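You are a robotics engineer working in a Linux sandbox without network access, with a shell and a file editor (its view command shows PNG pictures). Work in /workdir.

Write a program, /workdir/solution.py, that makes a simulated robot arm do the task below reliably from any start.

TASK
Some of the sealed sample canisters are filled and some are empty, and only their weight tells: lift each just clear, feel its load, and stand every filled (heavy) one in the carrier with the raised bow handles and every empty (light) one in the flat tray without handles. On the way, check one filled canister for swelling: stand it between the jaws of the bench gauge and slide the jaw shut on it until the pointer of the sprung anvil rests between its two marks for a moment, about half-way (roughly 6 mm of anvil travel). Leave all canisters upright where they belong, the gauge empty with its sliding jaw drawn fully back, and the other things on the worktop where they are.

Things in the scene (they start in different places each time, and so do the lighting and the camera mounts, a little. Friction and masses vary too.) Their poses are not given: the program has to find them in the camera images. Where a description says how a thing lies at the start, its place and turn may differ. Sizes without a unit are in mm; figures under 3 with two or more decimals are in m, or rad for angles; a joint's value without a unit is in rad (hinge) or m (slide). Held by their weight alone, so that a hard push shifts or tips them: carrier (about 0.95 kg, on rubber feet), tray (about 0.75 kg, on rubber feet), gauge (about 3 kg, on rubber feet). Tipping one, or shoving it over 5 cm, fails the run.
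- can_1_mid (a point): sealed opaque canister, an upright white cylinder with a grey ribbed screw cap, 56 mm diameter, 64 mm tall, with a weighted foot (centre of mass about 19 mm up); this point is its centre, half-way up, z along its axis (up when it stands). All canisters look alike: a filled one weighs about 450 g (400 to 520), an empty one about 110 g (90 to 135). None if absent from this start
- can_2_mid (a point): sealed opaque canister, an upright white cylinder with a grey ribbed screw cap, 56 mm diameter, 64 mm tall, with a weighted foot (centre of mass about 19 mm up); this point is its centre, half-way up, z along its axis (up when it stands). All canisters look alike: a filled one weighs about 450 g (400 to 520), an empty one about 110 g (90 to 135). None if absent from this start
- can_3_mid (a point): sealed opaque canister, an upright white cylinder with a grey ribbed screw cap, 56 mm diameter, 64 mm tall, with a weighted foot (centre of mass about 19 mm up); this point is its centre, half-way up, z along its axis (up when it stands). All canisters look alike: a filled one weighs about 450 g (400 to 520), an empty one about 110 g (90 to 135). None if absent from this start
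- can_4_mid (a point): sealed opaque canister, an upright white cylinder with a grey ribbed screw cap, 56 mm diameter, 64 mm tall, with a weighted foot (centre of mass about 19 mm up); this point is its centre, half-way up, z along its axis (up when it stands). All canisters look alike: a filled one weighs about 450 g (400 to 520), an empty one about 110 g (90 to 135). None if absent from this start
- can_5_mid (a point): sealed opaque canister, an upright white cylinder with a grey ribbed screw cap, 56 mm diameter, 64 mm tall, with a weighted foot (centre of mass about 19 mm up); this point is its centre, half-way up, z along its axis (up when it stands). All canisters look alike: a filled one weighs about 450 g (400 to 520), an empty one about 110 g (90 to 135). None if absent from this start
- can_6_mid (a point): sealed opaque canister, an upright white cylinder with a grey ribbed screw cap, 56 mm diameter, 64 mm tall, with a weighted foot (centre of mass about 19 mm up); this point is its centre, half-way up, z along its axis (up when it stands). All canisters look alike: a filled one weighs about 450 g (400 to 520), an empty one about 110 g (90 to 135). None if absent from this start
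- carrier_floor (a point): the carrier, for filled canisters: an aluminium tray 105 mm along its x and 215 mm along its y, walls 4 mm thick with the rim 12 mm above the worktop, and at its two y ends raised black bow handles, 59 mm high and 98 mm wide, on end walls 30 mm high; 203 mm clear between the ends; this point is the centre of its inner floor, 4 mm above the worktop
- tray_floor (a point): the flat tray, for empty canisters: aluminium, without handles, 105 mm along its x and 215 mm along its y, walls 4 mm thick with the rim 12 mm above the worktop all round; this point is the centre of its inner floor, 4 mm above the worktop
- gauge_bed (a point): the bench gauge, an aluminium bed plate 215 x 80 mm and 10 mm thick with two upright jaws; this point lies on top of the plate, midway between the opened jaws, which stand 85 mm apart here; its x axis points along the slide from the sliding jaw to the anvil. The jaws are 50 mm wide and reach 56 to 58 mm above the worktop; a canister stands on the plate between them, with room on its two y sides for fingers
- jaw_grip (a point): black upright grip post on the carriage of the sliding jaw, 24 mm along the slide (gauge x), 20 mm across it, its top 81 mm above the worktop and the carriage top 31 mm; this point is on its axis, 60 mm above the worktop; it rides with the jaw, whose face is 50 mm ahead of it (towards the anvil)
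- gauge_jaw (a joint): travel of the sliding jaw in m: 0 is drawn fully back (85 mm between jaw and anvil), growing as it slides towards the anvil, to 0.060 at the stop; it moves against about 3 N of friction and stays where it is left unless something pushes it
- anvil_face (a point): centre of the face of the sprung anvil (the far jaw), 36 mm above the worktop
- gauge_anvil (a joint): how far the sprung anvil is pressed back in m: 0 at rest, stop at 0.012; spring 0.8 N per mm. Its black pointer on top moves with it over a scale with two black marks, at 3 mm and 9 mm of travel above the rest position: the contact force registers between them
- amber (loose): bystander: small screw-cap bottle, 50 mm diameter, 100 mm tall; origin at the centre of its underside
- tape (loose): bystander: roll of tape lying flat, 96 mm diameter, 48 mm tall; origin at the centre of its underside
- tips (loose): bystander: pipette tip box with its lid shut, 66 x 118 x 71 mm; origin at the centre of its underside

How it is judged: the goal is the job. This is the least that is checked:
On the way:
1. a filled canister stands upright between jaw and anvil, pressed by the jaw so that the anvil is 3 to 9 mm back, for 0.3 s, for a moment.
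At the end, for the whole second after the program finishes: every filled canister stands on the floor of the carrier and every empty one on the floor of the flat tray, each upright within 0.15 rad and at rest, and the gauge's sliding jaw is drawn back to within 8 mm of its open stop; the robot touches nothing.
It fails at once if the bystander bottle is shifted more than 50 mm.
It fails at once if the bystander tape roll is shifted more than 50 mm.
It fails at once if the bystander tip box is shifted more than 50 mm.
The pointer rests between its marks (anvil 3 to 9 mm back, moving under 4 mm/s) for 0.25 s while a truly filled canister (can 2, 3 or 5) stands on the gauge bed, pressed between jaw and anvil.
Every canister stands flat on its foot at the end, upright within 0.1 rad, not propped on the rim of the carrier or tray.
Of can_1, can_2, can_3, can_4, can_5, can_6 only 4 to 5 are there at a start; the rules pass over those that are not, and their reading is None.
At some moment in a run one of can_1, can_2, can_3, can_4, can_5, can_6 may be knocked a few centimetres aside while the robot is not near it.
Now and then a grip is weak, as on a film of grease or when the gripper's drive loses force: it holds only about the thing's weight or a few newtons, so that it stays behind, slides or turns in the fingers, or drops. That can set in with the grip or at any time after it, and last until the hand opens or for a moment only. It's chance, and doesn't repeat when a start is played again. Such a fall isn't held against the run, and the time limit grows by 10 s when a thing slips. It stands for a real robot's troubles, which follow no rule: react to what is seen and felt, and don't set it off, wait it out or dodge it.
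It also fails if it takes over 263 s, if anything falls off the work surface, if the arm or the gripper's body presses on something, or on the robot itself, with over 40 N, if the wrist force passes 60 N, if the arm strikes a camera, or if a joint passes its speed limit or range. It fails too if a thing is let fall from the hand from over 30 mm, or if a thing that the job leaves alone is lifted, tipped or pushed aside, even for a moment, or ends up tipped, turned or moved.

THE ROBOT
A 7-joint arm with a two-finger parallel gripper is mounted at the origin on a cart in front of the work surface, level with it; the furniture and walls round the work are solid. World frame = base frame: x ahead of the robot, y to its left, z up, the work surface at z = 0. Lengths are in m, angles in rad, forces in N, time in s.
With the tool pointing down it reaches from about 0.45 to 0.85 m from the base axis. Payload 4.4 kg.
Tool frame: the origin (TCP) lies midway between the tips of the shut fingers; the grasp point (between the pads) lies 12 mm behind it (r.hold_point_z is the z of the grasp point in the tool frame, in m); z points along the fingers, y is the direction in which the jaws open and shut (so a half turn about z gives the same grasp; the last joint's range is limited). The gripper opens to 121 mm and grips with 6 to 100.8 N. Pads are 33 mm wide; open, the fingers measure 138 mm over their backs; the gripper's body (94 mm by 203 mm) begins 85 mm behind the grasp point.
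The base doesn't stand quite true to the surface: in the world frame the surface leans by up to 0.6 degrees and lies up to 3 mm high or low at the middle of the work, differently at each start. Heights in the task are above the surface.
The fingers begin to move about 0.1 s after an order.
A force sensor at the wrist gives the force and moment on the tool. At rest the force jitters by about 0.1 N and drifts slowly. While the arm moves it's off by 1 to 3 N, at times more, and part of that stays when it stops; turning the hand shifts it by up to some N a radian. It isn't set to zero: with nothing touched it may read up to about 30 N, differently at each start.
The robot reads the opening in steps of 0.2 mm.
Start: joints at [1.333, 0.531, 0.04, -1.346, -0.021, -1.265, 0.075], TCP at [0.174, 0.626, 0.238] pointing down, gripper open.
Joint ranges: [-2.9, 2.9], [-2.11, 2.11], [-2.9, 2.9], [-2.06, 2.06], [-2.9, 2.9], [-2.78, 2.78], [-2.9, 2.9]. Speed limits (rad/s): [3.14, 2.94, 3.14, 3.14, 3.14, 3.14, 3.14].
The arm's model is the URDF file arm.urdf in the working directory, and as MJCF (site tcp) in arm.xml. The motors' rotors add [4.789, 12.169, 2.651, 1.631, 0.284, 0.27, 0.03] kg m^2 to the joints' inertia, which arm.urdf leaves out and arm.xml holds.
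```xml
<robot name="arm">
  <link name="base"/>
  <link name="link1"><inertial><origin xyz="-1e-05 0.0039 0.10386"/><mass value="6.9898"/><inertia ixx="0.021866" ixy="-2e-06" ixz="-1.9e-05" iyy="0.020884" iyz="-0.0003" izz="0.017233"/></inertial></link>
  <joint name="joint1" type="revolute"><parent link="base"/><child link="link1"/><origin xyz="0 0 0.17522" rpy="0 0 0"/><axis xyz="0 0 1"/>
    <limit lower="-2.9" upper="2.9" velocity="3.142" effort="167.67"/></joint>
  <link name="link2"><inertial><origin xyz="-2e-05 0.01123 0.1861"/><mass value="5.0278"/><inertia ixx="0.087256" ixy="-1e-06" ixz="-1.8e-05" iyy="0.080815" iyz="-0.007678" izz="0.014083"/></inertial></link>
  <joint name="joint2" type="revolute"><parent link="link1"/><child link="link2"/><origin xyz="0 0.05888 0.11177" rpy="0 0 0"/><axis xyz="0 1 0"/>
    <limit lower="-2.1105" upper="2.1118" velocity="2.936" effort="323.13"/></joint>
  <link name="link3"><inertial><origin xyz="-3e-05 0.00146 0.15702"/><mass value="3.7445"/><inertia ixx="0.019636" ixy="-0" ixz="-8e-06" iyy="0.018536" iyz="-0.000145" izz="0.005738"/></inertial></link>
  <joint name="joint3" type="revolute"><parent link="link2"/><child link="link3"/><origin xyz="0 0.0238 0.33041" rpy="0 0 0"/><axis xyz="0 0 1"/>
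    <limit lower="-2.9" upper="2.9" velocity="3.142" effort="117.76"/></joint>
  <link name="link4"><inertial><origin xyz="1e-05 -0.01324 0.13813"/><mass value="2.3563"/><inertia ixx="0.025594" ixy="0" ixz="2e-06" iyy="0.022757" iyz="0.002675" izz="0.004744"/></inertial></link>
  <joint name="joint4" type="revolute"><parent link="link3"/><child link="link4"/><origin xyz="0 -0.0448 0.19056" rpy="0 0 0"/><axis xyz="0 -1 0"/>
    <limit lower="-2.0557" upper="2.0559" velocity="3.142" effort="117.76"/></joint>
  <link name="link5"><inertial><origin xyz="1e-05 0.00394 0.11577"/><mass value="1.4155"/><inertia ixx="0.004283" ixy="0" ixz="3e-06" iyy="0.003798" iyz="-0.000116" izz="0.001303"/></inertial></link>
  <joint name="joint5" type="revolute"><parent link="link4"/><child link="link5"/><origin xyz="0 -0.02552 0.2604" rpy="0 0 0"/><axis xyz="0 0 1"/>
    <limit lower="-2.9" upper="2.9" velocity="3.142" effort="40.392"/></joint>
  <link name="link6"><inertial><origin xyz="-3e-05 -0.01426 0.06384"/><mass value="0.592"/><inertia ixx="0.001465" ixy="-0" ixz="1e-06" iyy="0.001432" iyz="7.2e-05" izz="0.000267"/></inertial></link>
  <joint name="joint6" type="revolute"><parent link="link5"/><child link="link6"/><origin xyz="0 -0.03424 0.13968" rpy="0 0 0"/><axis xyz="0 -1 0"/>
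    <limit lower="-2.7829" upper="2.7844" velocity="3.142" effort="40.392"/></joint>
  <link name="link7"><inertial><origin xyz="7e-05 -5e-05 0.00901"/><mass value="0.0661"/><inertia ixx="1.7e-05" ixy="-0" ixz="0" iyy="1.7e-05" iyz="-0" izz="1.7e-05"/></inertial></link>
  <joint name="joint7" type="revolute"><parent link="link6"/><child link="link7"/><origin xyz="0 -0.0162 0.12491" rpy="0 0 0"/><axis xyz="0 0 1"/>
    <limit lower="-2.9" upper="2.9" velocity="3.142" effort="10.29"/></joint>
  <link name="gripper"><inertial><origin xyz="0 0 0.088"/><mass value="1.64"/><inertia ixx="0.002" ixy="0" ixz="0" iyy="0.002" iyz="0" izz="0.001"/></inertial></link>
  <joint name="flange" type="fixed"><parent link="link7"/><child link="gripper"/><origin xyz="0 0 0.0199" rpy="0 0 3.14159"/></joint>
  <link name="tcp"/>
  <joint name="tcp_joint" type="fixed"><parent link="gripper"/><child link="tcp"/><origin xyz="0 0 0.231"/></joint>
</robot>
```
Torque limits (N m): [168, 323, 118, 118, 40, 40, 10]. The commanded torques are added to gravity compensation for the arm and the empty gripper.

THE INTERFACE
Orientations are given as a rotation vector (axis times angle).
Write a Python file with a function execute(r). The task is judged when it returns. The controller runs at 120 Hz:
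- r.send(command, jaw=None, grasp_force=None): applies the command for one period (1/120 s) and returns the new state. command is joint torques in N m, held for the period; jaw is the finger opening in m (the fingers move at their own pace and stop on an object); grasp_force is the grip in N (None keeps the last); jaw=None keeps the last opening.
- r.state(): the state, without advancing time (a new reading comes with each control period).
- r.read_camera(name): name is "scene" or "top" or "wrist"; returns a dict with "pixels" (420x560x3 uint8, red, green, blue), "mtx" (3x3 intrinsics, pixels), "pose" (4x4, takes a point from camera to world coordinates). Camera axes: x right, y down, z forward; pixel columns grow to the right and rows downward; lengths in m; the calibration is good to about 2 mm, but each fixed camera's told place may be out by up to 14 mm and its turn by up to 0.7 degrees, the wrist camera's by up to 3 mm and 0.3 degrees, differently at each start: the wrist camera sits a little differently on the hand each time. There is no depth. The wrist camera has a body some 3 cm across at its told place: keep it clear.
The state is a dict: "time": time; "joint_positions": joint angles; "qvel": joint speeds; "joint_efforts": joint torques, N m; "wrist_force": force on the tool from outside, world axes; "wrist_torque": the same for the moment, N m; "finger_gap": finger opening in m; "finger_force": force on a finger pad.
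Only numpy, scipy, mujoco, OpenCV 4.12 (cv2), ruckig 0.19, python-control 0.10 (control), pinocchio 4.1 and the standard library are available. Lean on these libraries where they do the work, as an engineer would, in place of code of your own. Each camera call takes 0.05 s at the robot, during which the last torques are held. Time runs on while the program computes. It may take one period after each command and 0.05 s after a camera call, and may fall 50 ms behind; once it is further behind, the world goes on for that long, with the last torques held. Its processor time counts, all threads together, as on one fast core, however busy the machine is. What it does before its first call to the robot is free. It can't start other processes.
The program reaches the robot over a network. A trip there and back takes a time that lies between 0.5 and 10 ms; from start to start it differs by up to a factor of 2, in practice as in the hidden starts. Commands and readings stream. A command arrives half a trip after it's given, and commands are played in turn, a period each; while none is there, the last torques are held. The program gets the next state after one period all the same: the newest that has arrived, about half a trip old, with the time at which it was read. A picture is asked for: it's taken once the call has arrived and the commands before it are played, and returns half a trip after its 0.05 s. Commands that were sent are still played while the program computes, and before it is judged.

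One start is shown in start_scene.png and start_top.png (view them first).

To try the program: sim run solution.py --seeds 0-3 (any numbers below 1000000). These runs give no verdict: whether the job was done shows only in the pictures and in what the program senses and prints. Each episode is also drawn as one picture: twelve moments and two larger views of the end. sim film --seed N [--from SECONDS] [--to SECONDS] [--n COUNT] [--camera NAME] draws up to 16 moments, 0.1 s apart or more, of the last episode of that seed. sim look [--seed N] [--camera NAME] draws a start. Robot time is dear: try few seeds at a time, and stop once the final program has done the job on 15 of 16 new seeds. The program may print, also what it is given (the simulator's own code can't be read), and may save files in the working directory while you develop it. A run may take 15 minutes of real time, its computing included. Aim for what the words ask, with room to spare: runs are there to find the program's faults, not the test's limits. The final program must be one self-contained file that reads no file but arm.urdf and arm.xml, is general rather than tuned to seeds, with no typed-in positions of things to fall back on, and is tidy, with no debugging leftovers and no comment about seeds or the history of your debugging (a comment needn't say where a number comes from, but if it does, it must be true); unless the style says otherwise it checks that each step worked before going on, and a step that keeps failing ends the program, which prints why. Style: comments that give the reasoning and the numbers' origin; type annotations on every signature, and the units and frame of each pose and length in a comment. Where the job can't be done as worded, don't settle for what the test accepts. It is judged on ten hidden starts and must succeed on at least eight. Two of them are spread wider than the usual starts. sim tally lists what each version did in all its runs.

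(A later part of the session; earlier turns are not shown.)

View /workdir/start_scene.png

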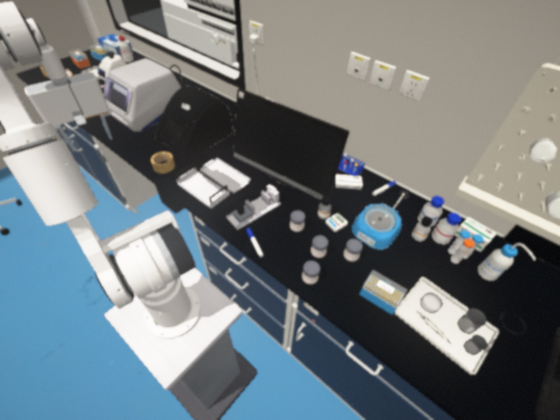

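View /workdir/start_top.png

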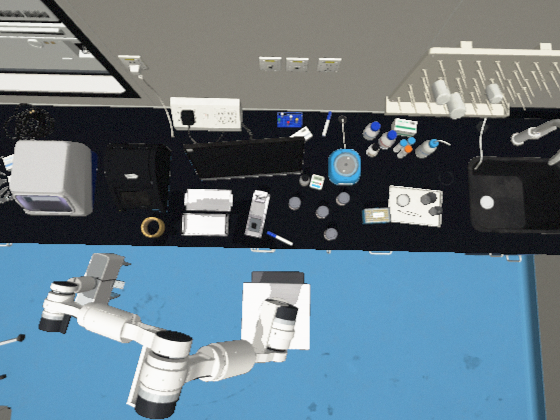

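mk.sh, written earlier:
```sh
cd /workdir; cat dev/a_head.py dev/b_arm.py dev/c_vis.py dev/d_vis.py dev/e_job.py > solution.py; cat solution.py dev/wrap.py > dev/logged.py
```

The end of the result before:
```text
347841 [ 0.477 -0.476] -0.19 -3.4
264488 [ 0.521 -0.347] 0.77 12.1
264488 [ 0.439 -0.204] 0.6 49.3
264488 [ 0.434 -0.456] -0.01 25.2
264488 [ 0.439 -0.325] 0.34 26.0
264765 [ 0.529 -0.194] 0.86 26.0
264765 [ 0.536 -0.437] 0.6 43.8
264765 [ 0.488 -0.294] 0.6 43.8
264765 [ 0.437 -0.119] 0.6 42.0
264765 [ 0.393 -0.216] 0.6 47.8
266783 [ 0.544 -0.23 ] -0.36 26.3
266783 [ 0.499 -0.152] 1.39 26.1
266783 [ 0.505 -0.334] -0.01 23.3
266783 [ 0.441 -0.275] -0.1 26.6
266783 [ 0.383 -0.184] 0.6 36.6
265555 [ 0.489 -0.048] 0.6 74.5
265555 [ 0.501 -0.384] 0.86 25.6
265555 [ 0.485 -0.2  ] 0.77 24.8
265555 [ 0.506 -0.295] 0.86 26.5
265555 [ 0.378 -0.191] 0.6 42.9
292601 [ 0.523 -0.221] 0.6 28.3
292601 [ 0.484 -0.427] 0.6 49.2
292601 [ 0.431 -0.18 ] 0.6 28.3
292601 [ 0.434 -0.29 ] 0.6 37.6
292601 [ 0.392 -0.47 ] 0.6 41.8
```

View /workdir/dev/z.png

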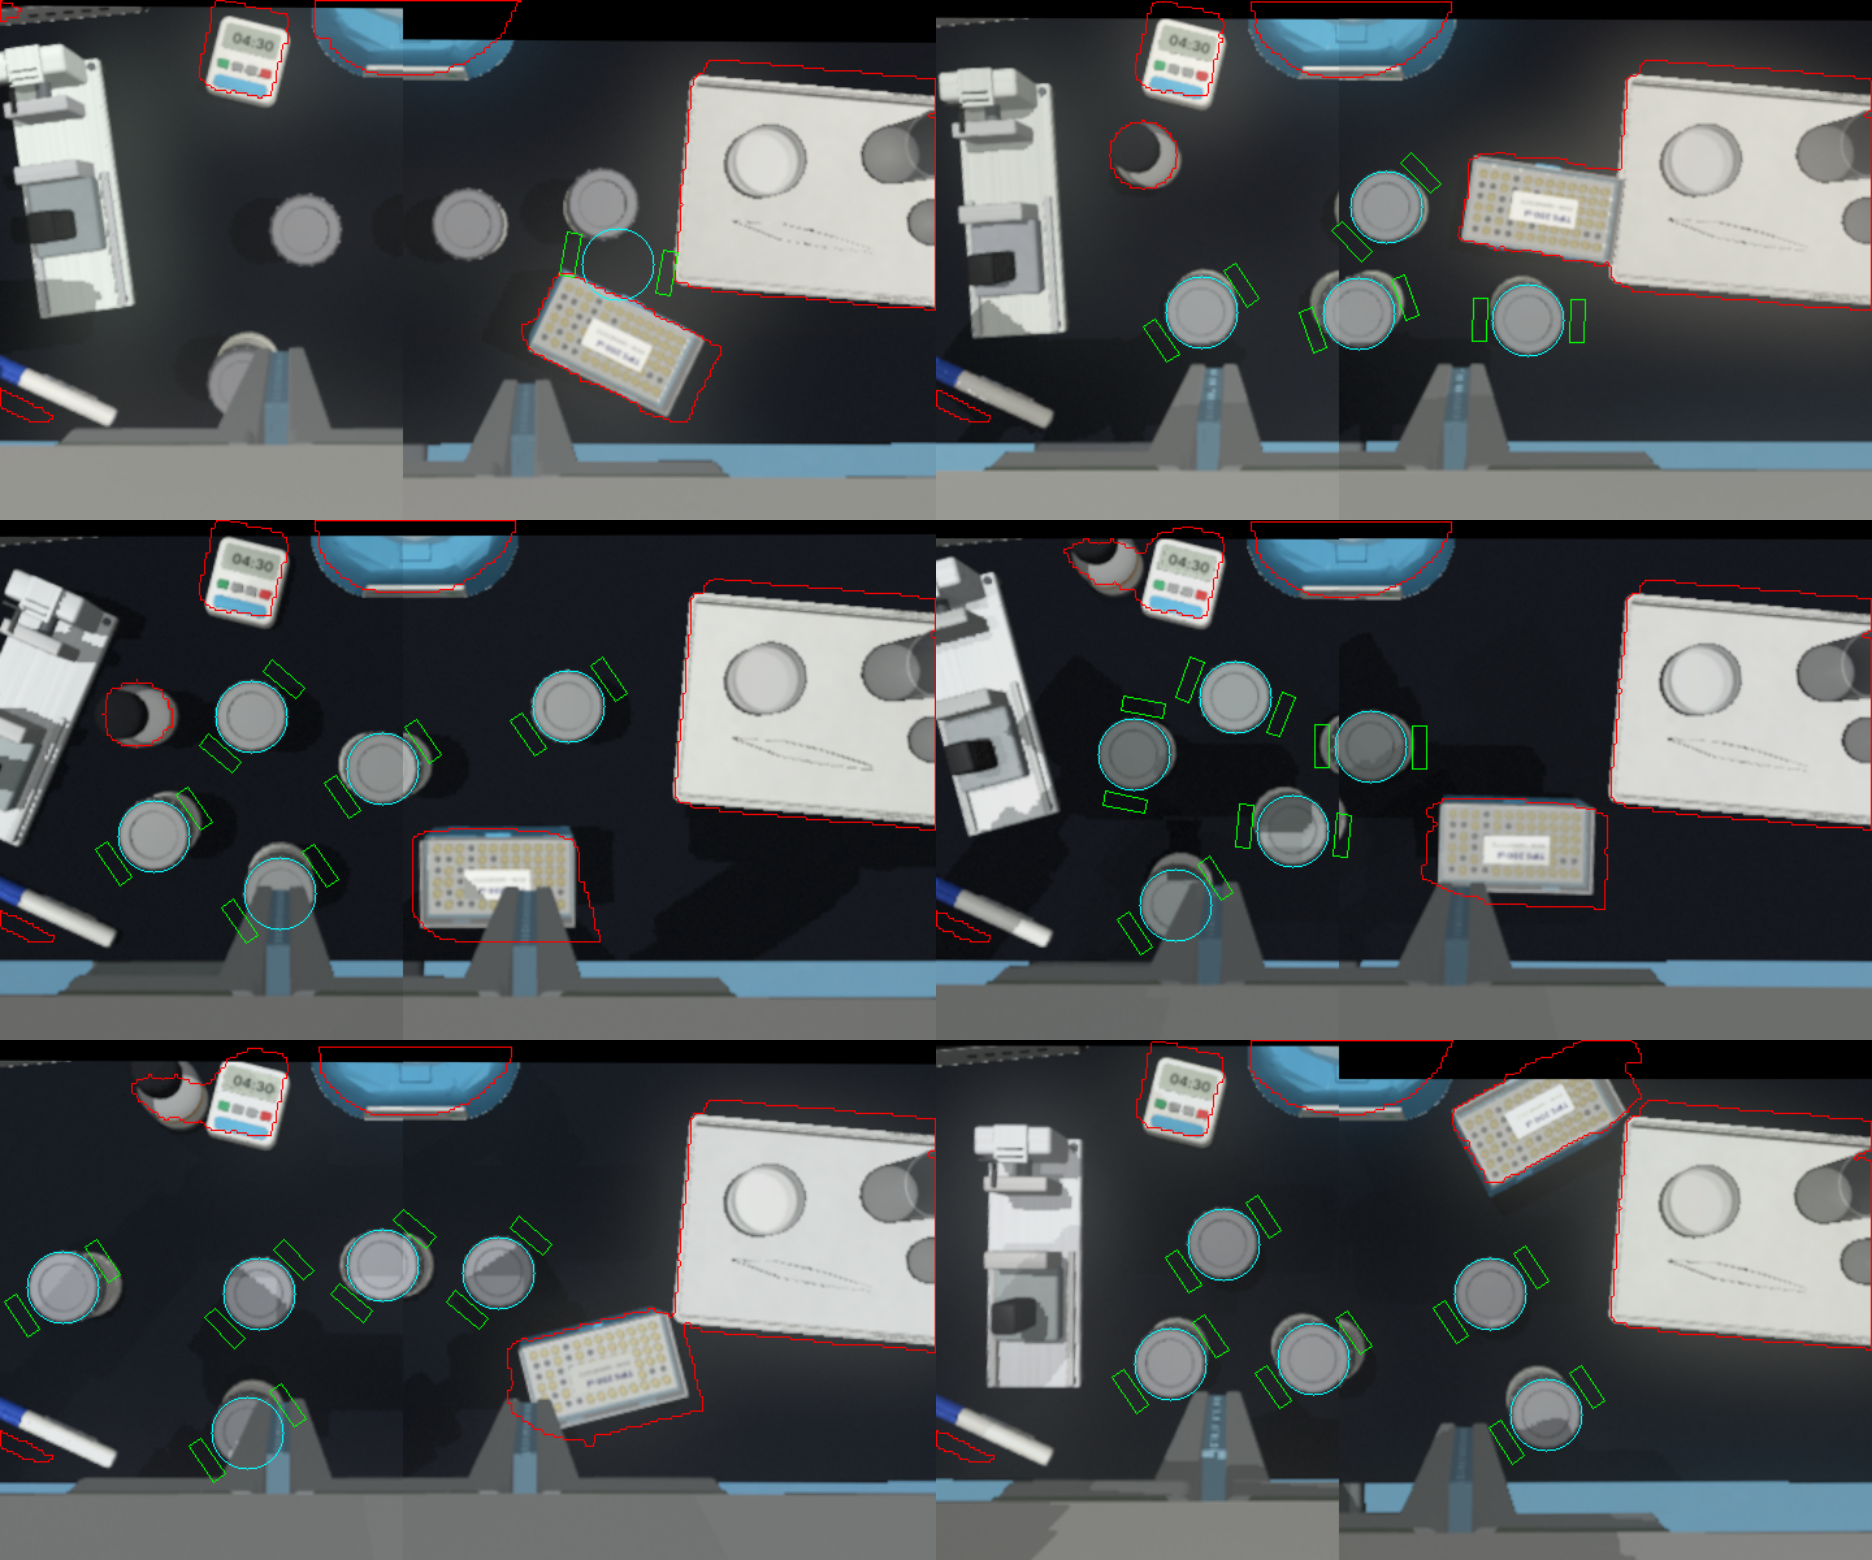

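```bash
cd /workdir && sh dev/mk.sh && wc -l solution.py && awk 'length>120' solution.py && sim run dev/logged.py --seeds 206 2>&1 | tail -60
```

```bash
cd /workdir && cat dev/e_job.py
```

```text
1385 solution.py
seed 206: ran (132.02 s, 1.22 s of it while the program computed)
  peaks (forces smoothed over 0.04 s; joint_speed as a share of its limit): {'wrist_N': 11.7, 'joint_speed': 0.54}
  printed:
      10.6 s  4 canisters; the jaw stands at 46 mm
      18.6 s  the jaw is drawn back to 0.3 mm
      25.4 s  filled canister, 4.8 N
      38.9 s  the pointer shows 5.8 mm
      43.7 s  the jaw is drawn back to -1.6 mm
      52.1 s  filled canister, 5.0 N
      68.3 s  filled canister, 4.4 N
      85.0 s  empty canister, 1.3 N
      96.4 s  a canister is no longer where it was
     113.4 s  empty canister, 1.4 N
     130.1 s  done: 2 filled in the carrier, 2 empty in the tray
    dev/log/35164558900.pkl
seed 206 drawn, picture: /workdir/pics/film_39_206.png
1 run
```

```text
# ------------------------------------------------------------------------------------------------
# The job
# ------------------------------------------------------------------------------------------------

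# TCP heights in m. A canister gripped GRIP_Z above its foot has the pads above its centre of mass, so
# it hangs upright, and the fingertips above the trays' rims. At TRAVEL_Z its foot clears the 100 mm
# bottle. From SURVEY_Z the camera sees the worktop from its front edge to the furniture at the back.
GRIP_Z, TRAVEL_Z, SURVEY_Z = 0.027, 0.135, 0.32
LYING_GRIP_Z = 0.015  # m, puts the grasp point level with the axis of a canister on its side
POST_Z = 0.056  # m, leaves 25 mm of the post between the pads
CAN_OPENING = 0.074  # m, 9 mm to spare on each side of a canister
SNUG = 0.004  # m to spare on each side where room is short; a close look places a cap within 1 mm
POST_OPENING = 0.040  # m, 8 mm to each side of the post; the front finger stays clear of the jaw
FILLED_WEIGHT = 2.6  # N, midway between the heaviest empty (1.3 N) and the lightest filled (3.9 N)
ANVIL_TRAVEL = 0.006  # m, midway between the marks
# Three places along a tray, in m from its centre: about 9 mm between canisters and to the ends.
SLOTS = (0.065, 0.0, -0.065)
BACK_LINE = 0.645  # m, bench x behind which the monitor rises to the height of the gripper's body
NEAREST = 0.42  # m from the base axis, the least reach at which the joints have room to spare
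# rad. With its centre of mass 19 mm up, a canister falls back on its foot from a tilt of up to
# atan(28 / 19) = 56 degrees. Turning a lying one by this much leaves it tilted by 38.
RIGHTING_PITCH = 0.9
LYING_SCORE = 0.6  # of 1: above the 0.5 that the trays' corners and shadows score
JAW_BACK = 0.005  # m, travel up to which the jaw counts as drawn back: 8 mm less the reading's error
TIME_LIMIT = 263.0  # s


@dataclass(eq=False)
class Can:
    """What is known of a canister."""

    xy: Array  # m, bench
    filled: Optional[bool] = None  # known only while it stands where the robot set it down
    axis: Optional[float] = None  # rad, heading from foot to cap if it lies on its side

    @property
    def radius(self) -> float:
        """The radius (m) of a circle round it, seen from above."""
        return CAN_RADIUS if self.axis is None else float(np.hypot(CAN_RADIUS, CAN_HEIGHT / 2))


def box_gap(local: Array, x: tuple[float, float], half_width: float) -> Array:
    """Distance (m) of places in some frame from a box that spans x and +-half_width in that frame."""
    return np.hypot(np.maximum(np.maximum(x[0] - local[..., 0], local[..., 0] - x[1]), 0.0),
                    np.maximum(np.abs(local[..., 1]) - half_width, 0.0))


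class Job:
    """What the robot knows of the worktop, and the steps of the task."""

    carrier: Fixture
    tray: Fixture
    gauge: Fixture
    clutter: Array  # m, for each map cell the distance to the nearest bystander, negative inside one

    def __init__(self, robot: Any) -> None:
        self.arm = Arm(robot)
        self.calibration = Calibration(np.eye(4), np.eye(4))
        self.cans: list[Can] = []  # all but the one in the hand
        self.tallies = [np.zeros((2, *MAP_SHAPE))] * 2  # of bright cells, at two heights
        self.blocked: list[Array] = []  # hand poses at which the open fingers met something
        self.holding = False  # whether a canister was gripped and has not been let go
        self.count = 4  # canisters in all: the least there can be, or the most seen at once
        self.travel = 0.0  # m, of the gauge's jaw
        self.gauged = False

    def say(self, message: str) -> None:
        """Print a line of the run's log."""
        print(f"{self.arm.state['time']:6.1f} s  {message}")

    # ---- Knowing where things are ----

    def look(self) -> View:
        """A wrist picture from where the hand is."""
        return View(self.arm.picture(), self.arm.gap, self.calibration)

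    def sweep(self, leftwards: bool) -> list[View]:
        """Five overlapping views that cover the worktop within reach."""
        self.arm.jaw = 0.0  # shut fingers hide the least
        views = []
        stations = np.c_[[0.43, 0.455, 0.43, 0.455, 0.43], np.linspace(0.35, -0.41, 5)]  # m, bench xy
        for xy in stations[::-1 if leftwards else 1]:
            self.arm.move(hand_pose(xy, SURVEY_Z, 0.0))
            views.append(self.look())
        return views

    def floor(self, xy: Array) -> float:
        """The height (m) of what a canister at xy (m, bench) stands on."""
        if self.gauge.covers(xy):
            return PLATE_SIZE[2]
        return TRAY_FLOOR if self.carrier.covers(xy) or self.tray.covers(xy) else 0.0

    def set_up(self) -> None:
        """Find the fixtures, calibrate on them, and find the canisters and the bystanders."""
        sweep = self.sweep(leftwards=False)
        *trays, self.gauge = find_plates(sweep)
        # The gauge's plate looks the same both ways round, so its post decides.
        reverse = replace(self.gauge, yaw=self.gauge.yaw - np.copysign(np.pi, self.gauge.yaw))
        nearest = nearest_view(sweep, self.gauge)
        self.gauge = min(self.gauge, reverse, key=lambda gauge: find_post(nearest, gauge)[1])
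        darkness = [handle_darkness(sweep, tray) for tray in trays]
        if not abs(darkness[0] - darkness[1]) > 0.25:
            raise StepFailed("the carrier cannot be told from the tray")
        self.tray, self.carrier = (trays[i] for i in np.argsort(darkness))
        self.carrier.handles = True
        # Views with the hand a quarter turn round separate the camera's offset from the fixtures' places.
        over_gauge = self.view_gauge()
        between = (trays[0].centre + trays[1].centre) / 2
        self.arm.move(hand_pose(between - [0.0, 0.05], 0.2, np.pi / 2))
        misfit = fit_fixtures([*sweep, over_gauge, self.look()], [*trays, self.gauge], calibrate=True)
        if misfit > 0.8:
            raise StepFailed(f"the fixtures' outlines fit badly ({misfit:.1f} pixels)")
        self.arm.bench = self.calibration.bench
        self.read_jaw(over_gauge)
        self.take_stock(sweep)
        self.map_bystanders(sweep)
        self.say(f"{len(self.cans)} canisters; the jaw stands at {1000 * self.travel:.0f} mm")

    def note(self, caps: Sequence[Array]) -> list[Can]:
        """Enter the canisters seen at caps (m, bench xy), and return them. One that is not within
        5 mm of a known place counts as new, so whatever was knocked or dropped is weighed again; it
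        replaces an unseen one nearby."""
        seen, new = [], []
        for xy in caps:
            known = [can for can in self.cans if can.axis is None and np.linalg.norm(can.xy - xy) < 0.005]
            if known:
                known[0].xy = xy
                seen.append(known[0])
            else:
                new.append(Can(xy))
        for can in new:
            unseen = [old for old in self.cans if old not in seen and np.linalg.norm(old.xy - can.xy) < 0.11]
            if unseen:
                self.cans.remove(min(unseen, key=lambda old: np.linalg.norm(old.xy - can.xy)))
        self.cans += new
        return seen + new

    def observe(self) -> list[Can]:
        """Look from where the hand is, and return the canisters seen."""
        return self.note(find_caps(self.look(), self.floor))

    def take_stock(self, views: Sequence[View]) -> None:
        """Rebuild the list of upright canisters from a sweep."""
        sightings = [(np.linalg.norm(xy - view.pose()[:2, 3]), xy)
                     for view in views for xy in find_caps(view, self.floor)]
        caps: list[Array] = []
        for _, xy in sorted(sightings, key=lambda sighting: sighting[0]):  # the steepest view first
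            if all(np.linalg.norm(xy - other) > 0.04 for other in caps):
                caps.append(xy)
        self.cans = self.note(caps)
        # One sighting may be a chance pattern. It earns a close look, but only two raise the count.
        sure = sum(sum(np.linalg.norm(cap - xy) < 0.005 for _, xy in sightings) > 1 for cap in caps)
        self.count = min(5, max(self.count, int(sure)))

    def find_toppled(self, views: Sequence[View]) -> None:
        """Search a sweep for one canister on its side, wherever something bright is not accounted for."""
        places = grid(MAP_ORIGIN, MAP_CELL, MAP_SHAPE, 0.0)[::2, ::2, :2]
        bright = cv2.blur(bright_share(tally_bright(views, 0.04)), (15, 15))[::2, ::2] > 0.7
        places = places[bright & (self.clearance(places) > 0.018) & (places[..., 0] > 0.33)]
        centres = np.c_[places, [self.floor(xy) + CAN_RADIUS for xy in places]]
        score, xy, axis = find_lying(views, centres, np.radians(np.arange(0, 360, 15)))
        if score > LYING_SCORE:
            self.say(f"a canister lies on its side at {np.round(xy, 3)}")
            self.cans.append(Can(xy, axis=axis))

    def map_bystanders(self, views: Sequence[View]) -> None:
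        """Map whatever a sweep shows on the worktop besides the fixtures and the canisters."""
        rim = heading(np.linspace(0, 2 * np.pi, 24)).T
        cans = [np.array([(*xy, z) for xy in can.xy + (can.radius + 0.003) * rim for z in (0.0, 0.07)])
                for can in self.cans]
        # Earlier sweeps, at half weight, fill in what a canister hides now.
        self.tallies = [0.5 * old + tally_bright(views, z, cans) for old, z in zip(self.tallies, (0.02, 0.06))]
        share = np.maximum(*(bright_share(tally) for tally in self.tallies))
        places = grid(MAP_ORIGIN, MAP_CELL, MAP_SHAPE, 0.0)[..., :2]
        for fixture in (self.carrier, self.tray, self.gauge):
            share[fixture.covers(places, 0.02)] = 0.0
        share[places[..., 0] < 0.355] = 0.0  # there the floor shows past the worktop's edge
        # What most views call bright is smeared sideways by perspective; what all of them do has lost
        # its dark parts. The true outline lies between the two.
        loose, strict = (cv2.morphologyEx(np.uint8(share > least), cv2.MORPH_OPEN, np.ones((3, 3)))
                         for least in (0.55, 0.85))
        # The bottle is dim and partly behind its black cap, so a blob of its size gets its full 50 mm.
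        whole = cv2.morphologyEx(loose, cv2.MORPH_CLOSE, np.ones((7, 7)))
        for outline in cv2.findContours(whole, cv2.RETR_EXTERNAL, cv2.CHAIN_APPROX_SIMPLE)[0]:
            centre, radius = cv2.minEnclosingCircle(outline)
            if 0.012 < radius * MAP_CELL < 0.035 and cv2.contourArea(outline) > radius**2:
                for busy in (loose, strict):
                    cv2.circle(busy, (round(centre[0]), round(centre[1])), round(0.026 / MAP_CELL), 1, -1)
        self.clutter = MAP_CELL * np.mean([cv2.distanceTransform(1 - busy, cv2.DIST_L2, 5)
                                           - cv2.distanceTransform(busy, cv2.DIST_L2, 5)
                                           for busy in (loose, strict)], axis=0)

    def view_gauge(self) -> View:
        """A view from above the gauge, with its length across the picture."""
        yaw = self.post_yaw()
        above = self.gauge.to_bench([-0.04, 0.0])  # so that the post shows against the plate
        self.arm.move(hand_pose(above - 0.06 * heading(yaw), 0.15, yaw))
        return self.look()

    def read_jaw(self, view: View) -> None:
        """Take the jaw's travel from a view of the gauge."""
        self.travel, level = find_post(view, self.gauge)
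        if level > 0.62:
            raise StepFailed("the jaw's grip post is not to be seen")

    # ---- Choosing ----

    def bystander_gap(self, xy: Array) -> Array:
        """Distance (m) of places (m, bench) from the nearest bystander."""
        cells = np.clip(np.int32(np.round((xy - MAP_ORIGIN) / MAP_CELL)), 0, np.array(MAP_SHAPE) - 1)
        return self.clutter[cells[..., 0], cells[..., 1]]

    def clearance(self, xy: Array, but: Optional[Can] = None) -> Array:
        """Distance (m) of places (m, bench) from all that stands as high as the fingertips: bystanders,
        the canisters but one, the gauge's carriage and anvil, and the carrier's ends."""
        post = POST_OPEN_X + self.travel  # the boxes below are in m, in their fixtures' frames
        on_gauge = self.gauge.to_local(xy)
        gaps = [self.bystander_gap(xy),
                box_gap(on_gauge, (post - 0.02, post + 0.05), 0.025),
                box_gap(on_gauge, (ANVIL_X, 0.108), 0.028),
                box_gap(np.abs(self.carrier.to_local(xy)), (0.099, 0.108), 0.053)]
        gaps += [np.linalg.norm(xy - can.xy, axis=-1) - can.radius for can in self.cans if can is not but]
        return np.min(gaps, axis=0)

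    def finger_room(self, can: Can, yaw: float, width: float) -> float:
        """The least distance (m) of other things from the fingers, 33 mm wide and about 11 mm thick,
        when they stand just clear of a canister of that width (m) at heading yaw (rad)."""
        fingers = [(x, side * (width / 2 + y)) for side in (-1, 1)
                   for x in np.linspace(-0.0165, 0.0165, 5) for y in (SNUG, SNUG + 0.011)]
        return float(self.clearance(can.xy + turned(fingers, yaw), can).min())

    def grasp_merit(self, can: Can, yaw: float, width: float) -> float:
        """The fingers' room (m, 25 mm being plenty) round a canister of that width (m) at heading yaw
        (rad), less charges for bringing the gripper's body near the monitor and for a heading at which
        the fingers have already met something."""
        body = [(x, y) for x in (-0.047, 0.047) for y in (-0.102, 0.102)]  # m, tool frame
        overhang = max((can.xy + turned(body, yaw))[:, 0].max() - BACK_LINE, 0.0)
        tried = sum(np.linalg.norm(pose[:2] - can.xy) < 0.01 and abs(np.sin(pose[3] - yaw)) < 0.35
                    for pose in self.blocked)
        return min(self.finger_room(can, yaw, width), 0.025) - 0.3 * overhang - 0.02 * tried

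    def grasp_angles(self, can: Can) -> tuple[float, float]:
        """The best yaw and pitch (rad) for gripping an upright canister; other things equal, near
        the heading that it will be set down with. The hand leans only to reach one too near the base."""
        usual = self.gauge.yaw if self.gauge.covers(can.xy) else np.pi / 2 if self.floor(can.xy) else 0.6
        yaws = sorted(usual + np.radians(np.arange(-130, 60, 5)),
                      key=lambda yaw: 0.003 * abs(yaw - usual) - self.grasp_merit(can, yaw, 2 * CAN_RADIUS))
        for pitch in (0.0, -0.2):
            for yaw in yaws:
                if self.reachable(*(hand_pose(can.xy, z, yaw, pitch) for z in (GRIP_Z, TRAVEL_Z))):
                    return float(yaw), pitch
        raise StepFailed(f"the canister at {np.round(can.xy, 3)} is out of reach")

    def lying_grasp(self, can: Can) -> tuple[float, int]:
        """The best yaw (rad) for gripping a lying canister, and the quarter turns from its axis to that
        yaw. Odd turns grip it by its ends, which will do to move it, but not to stand it up."""
< truncated lines 257-381 >
...eigh(can, z)
        self.say(f"{'filled' if weight > FILLED_WEIGHT else 'empty'} canister, {weight:.1f} N")
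        return weight > FILLED_WEIGHT

    def grip(self, can: Can, width: float) -> None:
        """Shut the fingers on a canister, and check that they stop at its width (m)."""
        if abs(self.arm.fingers(0.0) - width) > 0.005:
            raise StepFailed(f"the fingers shut to {1000 * self.arm.gap:.0f} mm, not on a canister")
        self.cans.remove(can)
        self.holding = True

    def grip_and_weigh(self, can: Can, z: float) -> float:
        """Shut the fingers on a canister at TCP height z (m), and return its weight (N). It is felt
        just clear of the ground, and again at travel height, because one that slides in a weak grip
        may still have been standing the first time."""
        arm = self.arm
        tare = arm.hold(0.4)[2]  # the sensor's zero wanders, so it is taken anew, at rest
        self.grip(can, 2 * CAN_RADIUS)
        arm.to_height(z + 0.012, 0.05)
        first = tare - arm.hold(0.5)[2]
        arm.set_load(float(np.clip(first, 0.0, 5.5)))
        arm.to_height(TRAVEL_Z, 0.15, self.dropped)
        second = tare - arm.hold(0.4)[2]
        if self.dropped():
            raise StepFailed("the canister slipped out as it was lifted")
        weight = (first + second) / 2
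        if abs(first - second) > 1.3 or abs(weight - FILLED_WEIGHT) < 0.5:
            raise StepFailed(f"the load is unclear: {first:.1f} N, then {second:.1f} N")
        return float(weight)

    def carry(self, goal: Array, yaw: float) -> None:
        """Carry the canister in the hand to above goal (m, bench xy)."""
        if self.arm.move(*self.route(goal, yaw), speed=0.25, until=self.dropped):
            raise StepFailed("the canister slipped out on the way")

    def touch_down(self, z: float) -> None:
        """Lower the canister until it stands, which is due at TCP height z (m). It may have slid down
        in the fingers by up to 40 mm, so that stretch is covered slowly, and at a creep the 7 mm
        either way by which the heights of the two places may be misjudged."""
        arm = self.arm
        hanging = arm.hold(0.2)[2]
        hard, light = arm.pushed([0, 0, 1], 8.0), arm.pushed([0, 0, 1], arm.load + 3.0)
        if arm.to_height(z + 0.042, 0.07, lambda: hard() or self.dropped()):
            raise StepFailed("the canister slipped out or met something on the way down")
        while arm.pose[2] > z - 0.007 and not self.dropped():
            low, speed = (z + 0.007, 0.03) if arm.pose[2] > z + 0.008 else (z - 0.008, 0.012)
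            # The sensor is noisy in motion, so a touch only counts if it is still felt at rest.
            if arm.to_height(low, speed, lambda: light() or self.dropped()):
                if arm.hold(0.1)[2] - hanging > arm.load + 1.0:
                    arm.to_height(arm.measured_tcp()[2], 0.03)  # stop pressing
                    break

    def let_go(self) -> None:
        """Open the fingers off whatever they hold, and rise to travel height."""
        self.arm.set_load(0.0)
        if self.arm.jaw == 0.0 and self.arm.gap > 0.015:
            self.arm.fingers(self.arm.gap + CAN_OPENING - 2 * CAN_RADIUS)
        self.holding, self.arm.guide = False, None
        self.arm.to_height(max(self.arm.pose[2], TRAVEL_Z))

    def park(self, pitch: float, z: float) -> Array:
        """Set the canister in the hand on open worktop with the hand at pitch (rad), touch being due
        at TCP height z (m). Returns the place (m, bench xy)."""
        spot = self.open_ground(pitch)
        if spot is None:
            raise StepFailed("there is no free place on the worktop")
        self.carry(spot[:2], spot[3])
        if self.arm.move(spot, until=self.dropped):
            raise StepFailed("the canister slipped out as it was turned")
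        self.touch_down(z)
        self.let_go()
        return spot[:2]

    def stand_up(self, can: Can) -> None:
        """Grip a lying canister from above, lean the hand until the cap is well up, and let it rock
        onto its foot on open worktop. Without the room or the grip for that, just lay it there."""
        arm = self.arm
        yaw, turns = self.lying_grasp(can)
        width = CAN_HEIGHT if turns % 2 else 2 * CAN_RADIUS
        arm.jaw = width + CAN_OPENING - 2 * CAN_RADIUS
        arm.move(hand_pose(can.xy, TRAVEL_Z, yaw))
        self.straddle(can, width, self.floor(can.xy) + LYING_GRIP_Z)
        self.grip(can, width)
        if arm.to_height(TRAVEL_Z, 0.1, self.dropped):
            raise StepFailed("the canister slipped out as it was lifted")
        pitch = {0: RIGHTING_PITCH, 2: -RIGHTING_PITCH}.get(turns)  # a positive pitch raises the +x side
        if pitch is not None and self.open_ground(pitch) is not None:
            # The foot's rim touches with the centre 42 mm up, and the TCP is 8 mm below the centre.
            self.park(pitch, 0.034)
            arm.move(hand_pose(arm.pose, TRAVEL_Z, arm.pose[3]))
        else:
            self.park(0.0, LYING_GRIP_Z)
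        self.review()

    def set_down(self, xy: Array, filled: Optional[bool]) -> None:
        """Stand the canister on the ground below the hand at xy (m, bench), and see that it stands."""
        self.touch_down(self.floor(xy) + GRIP_Z)
        self.let_go()
        can = Can(xy, filled)
        self.cans.append(can)
        if can not in self.observe() and can in self.cans:
            raise StepFailed("the canister is not seen standing where it was set down")

    def put_in_tray(self, filled: bool) -> None:
        """Stand the canister in the hand in the carrier or in the flat tray."""
        tray = self.carrier if filled else self.tray
        xy = self.free_slot(tray)
        yaw = self.either_way(xy, TRAY_FLOOR + GRIP_Z, tray.yaw)  # the fingers at the tray's open sides
        self.carry(xy, yaw)
        neighbours = [can for can in self.cans if tray.covers(can.xy)]
        if neighbours and not set(neighbours) <= set(self.observe()):
            # One of them may have been knocked into the place that the held canister hides.
            self.carry(xy - 0.065 * heading(yaw), yaw)
            self.observe()
            xy = self.free_slot(tray)
            self.carry(xy, yaw)
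        self.set_down(xy, filled)

    def belongs(self, can: Can) -> bool:
        """Whether a weighed canister stands on the floor of its tray, clear of the 4 mm walls."""
        tray = self.carrier if can.filled else self.tray
        return can.filled is not None and bool(tray.covers(can.xy, -0.004 - CAN_RADIUS - 0.001))

    # ---- The gauge ----

    def post_yaw(self) -> float:
        """The heading (rad) that puts the fingers before and behind the grip post, so that pushing and
        pulling need no friction, and if possible the camera on the pointer's side."""
        return self.either_way(self.gauge.to_bench([POST_OPEN_X - 0.005, 0.0]), POST_Z, self.gauge.yaw + np.pi / 2)

    def at_post(self, travel: float, z: float) -> Array:
        """The hand pose at height z (m) on the post's axis when the jaw has travelled so far (m)."""
        return hand_pose(self.gauge.to_bench([POST_OPEN_X + travel, 0.0]), z, self.post_yaw())

    def grip_post(self) -> None:
        """Take hold of the jaw's grip post."""
        self.arm.jaw = POST_OPENING
        travel = max(self.travel, 0.001)  # so that centring the post never drives it into its stop
        self.arm.move(self.at_post(travel, TRAVEL_Z))
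        self.arm.to_height(0.095)  # still above the post
        self.lower_open_hand(POST_Z)
        self.arm.guide = np.r_[heading(self.gauge.yaw), 0.0], self.arm.hold(0.3)
        if abs(self.arm.fingers(0.0) - 0.024) > 0.004:
            raise StepFailed(f"the fingers shut to {1000 * self.arm.gap:.0f} mm, which is not the post")

    def slide_jaw(self, travel: float, speed: float) -> None:
        """Slide the held jaw to travel (m) at speed (m/s). Its friction, a canister's and the spring
        come to about 10 N, and going from pushing to pulling changes the force by 13 N."""
        direction = np.copysign(1.0, self.travel - travel) * np.r_[heading(self.gauge.yaw), 0.0]
        blocked = self.arm.move(self.at_post(travel, POST_Z), speed=speed, until=self.arm.pushed(direction, 20.0))
        self.arm.hold(0.1 if blocked else 0.7)  # the integrator needs this long to take up the force
        self.travel = float(self.gauge.to_local(self.arm.measured_tcp()[:2])[0] - POST_OPEN_X)
        if blocked:
            raise StepFailed(f"the jaw is blocked at {1000 * self.travel:.0f} mm")

    def draw_jaw_back(self) -> None:
        """Draw the held jaw back to its stop, let go, and see that it is there."""
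        self.slide_jaw(-0.001, 0.04)  # the wrist gives about 1 mm per newton, so this only leans on the stop
        self.let_go()
        view = self.view_gauge()
        self.note(find_caps(view, self.floor))
        self.read_jaw(view)
        if self.travel > JAW_BACK:
            raise StepFailed(f"the jaw has only come back to {1000 * self.travel:.0f} mm")
        self.say(f"the jaw is drawn back to {1000 * self.travel:.1f} mm")

    def press(self) -> None:
        """Shut the jaw on the canister in the gauge until the pointer rests between its marks."""
        self.grip_post()
        slack = 0.085 - 2 * CAN_RADIUS  # m of jaw travel before the anvil begins to move
        travel = slack + ANVIL_TRAVEL
        for tolerance in (0.0008, 0.001, 0.0015, 0.0015):  # m; the marks are 3 mm to either side
            self.slide_jaw(travel, 0.02)
            reading = read_pointer(self.look(), self.gauge)
            if reading is None:
                reading = self.travel - slack
                self.say(f"the pointer cannot be read; the hand's travel makes it {1000 * reading:.1f} mm")
            else:
                self.say(f"the pointer shows {1000 * reading:.1f} mm")
            if abs(reading - ANVIL_TRAVEL) < tolerance:
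                self.arm.hold(0.8)  # the moment of rest
                self.gauged = True
                break
            travel += ANVIL_TRAVEL - reading
        self.draw_jaw_back()
        if not self.gauged:
            raise StepFailed("the pointer did not come to rest half-way between its marks")

    # ---- The whole ----

    def step(self) -> bool:
        """Do the next thing that needs doing. Returns False if nothing is known to."""
        on_gauge = [can for can in self.cans if self.gauge.covers(can.xy)]
        waiting = [can for can in self.cans if not self.belongs(can)]
        if not waiting and not self.gauged:
            waiting = [can for can in self.cans if can.filled]
        if self.travel > JAW_BACK:
            self.grip_post()
            self.draw_jaw_back()
        elif not self.gauged and len(on_gauge) == 1 and on_gauge[0].filled:
            self.press()
        elif waiting:
            # First what is in the way, in the gauge or a tray; then from the trays' side outwards,
            # which clears the path for the rest; last a lying one, which needs room.
            self.sort(max(waiting, key=lambda can: (self.floor(can.xy), can.axis is None, can.xy[1])))
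        else:
            return False
        return True

    def sort(self, can: Can) -> None:
        """Bring a canister one stage nearer to where it belongs."""
        if can.axis is not None:
            self.stand_up(can)
            return
        filled = self.take(can)
        if filled is None:
            return
        if abs(self.arm.pose[4]) > 0.1:  # a leaning hand has no room at the gauge, so it is gripped anew
            self.cans.append(Can(self.park(self.arm.pose[4], GRIP_Z)))
        elif filled and not self.gauged:
            bed = self.gauge.to_bench([ANVIL_X - CAN_RADIUS - 0.012, 0.0])
            self.carry(bed, self.either_way(bed, GRIP_Z, self.gauge.yaw))
            self.set_down(bed, True)
        else:
            self.put_in_tray(filled)

    def free_hand(self) -> None:
        """After a failed step: set a canister that is still held on the worktop, and rise clear."""
        arm = self.arm
        if self.holding and not self.dropped():
            arm.to_height(TRAVEL_Z, 0.15)
            self.park(arm.pose[4], GRIP_Z)
        self.let_go()
        if abs(arm.pose[4]) > 0.5:
            arm.move(hand_pose(arm.pose, TRAVEL_Z, arm.pose[3]))

    def review(self) -> None:
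        """Look over the whole worktop again, at the trays last."""
        known, views = list(self.cans), self.sweep(leftwards=True)
        fit_fixtures(views, [self.carrier, self.tray, self.gauge], calibrate=False)  # a fall may shift them
        self.read_jaw(nearest_view(views, self.gauge))
        self.take_stock(views)
        for can in known:  # a cap in deep shadow can be missed from afar, so look at each lost one closely
            pose = hand_pose(can.xy, TRAVEL_Z, 0.0)
            if can not in self.cans and can.axis is None and len(self.cans) < self.count and self.reachable(pose):
                self.arm.jaw = CAN_OPENING
                self.arm.move(pose)
                self.cans.append(can)
                if can not in self.observe() and can in self.cans:
                    self.cans.remove(can)
        if len(self.cans) < self.count:
            self.find_toppled(views)
        if len(self.cans) >= self.count:  # otherwise the lost one would be mapped as a bystander
            self.map_bystanders(views)

    def run(self) -> None:
        """Work until a fresh look over the worktop finds nothing left to do."""
        self.set_up()
        failures: list[str] = []
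        troubled = False
        while self.arm.state["time"] < TIME_LIMIT:
            try:
                if troubled:
                    self.free_hand()
                    self.review()
                    troubled = False
                if self.step():
                    continue
                self.review()
                if self.step():
                    continue
                if len(self.cans) < self.count:
                    raise StepFailed(f"only {len(self.cans)} of {self.count} canisters are to be seen")
                if not self.gauged:
                    raise StepFailed("there is no filled canister to check")
                return
            except StepFailed as failure:
                self.say(str(failure))
                failures.append(str(failure))
                troubled = True
                if failures.count(str(failure)) > 3 or len(failures) > 9:
                    raise
        raise StepFailed("time is up")


def execute(r: Any) -> None:
    """Do the task with the robot r."""
    job = Job(r)
    try:
        job.run()
        filled = sum(bool(can.filled) for can in job.cans)
        job.say(f"done: {filled} filled in the carrier, {len(job.cans) - filled} empty in the tray")
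    except StepFailed as failure:
        job.say(f"giving up: {failure}")
    job.arm.hold(0.2)
    job.arm.rest()
```

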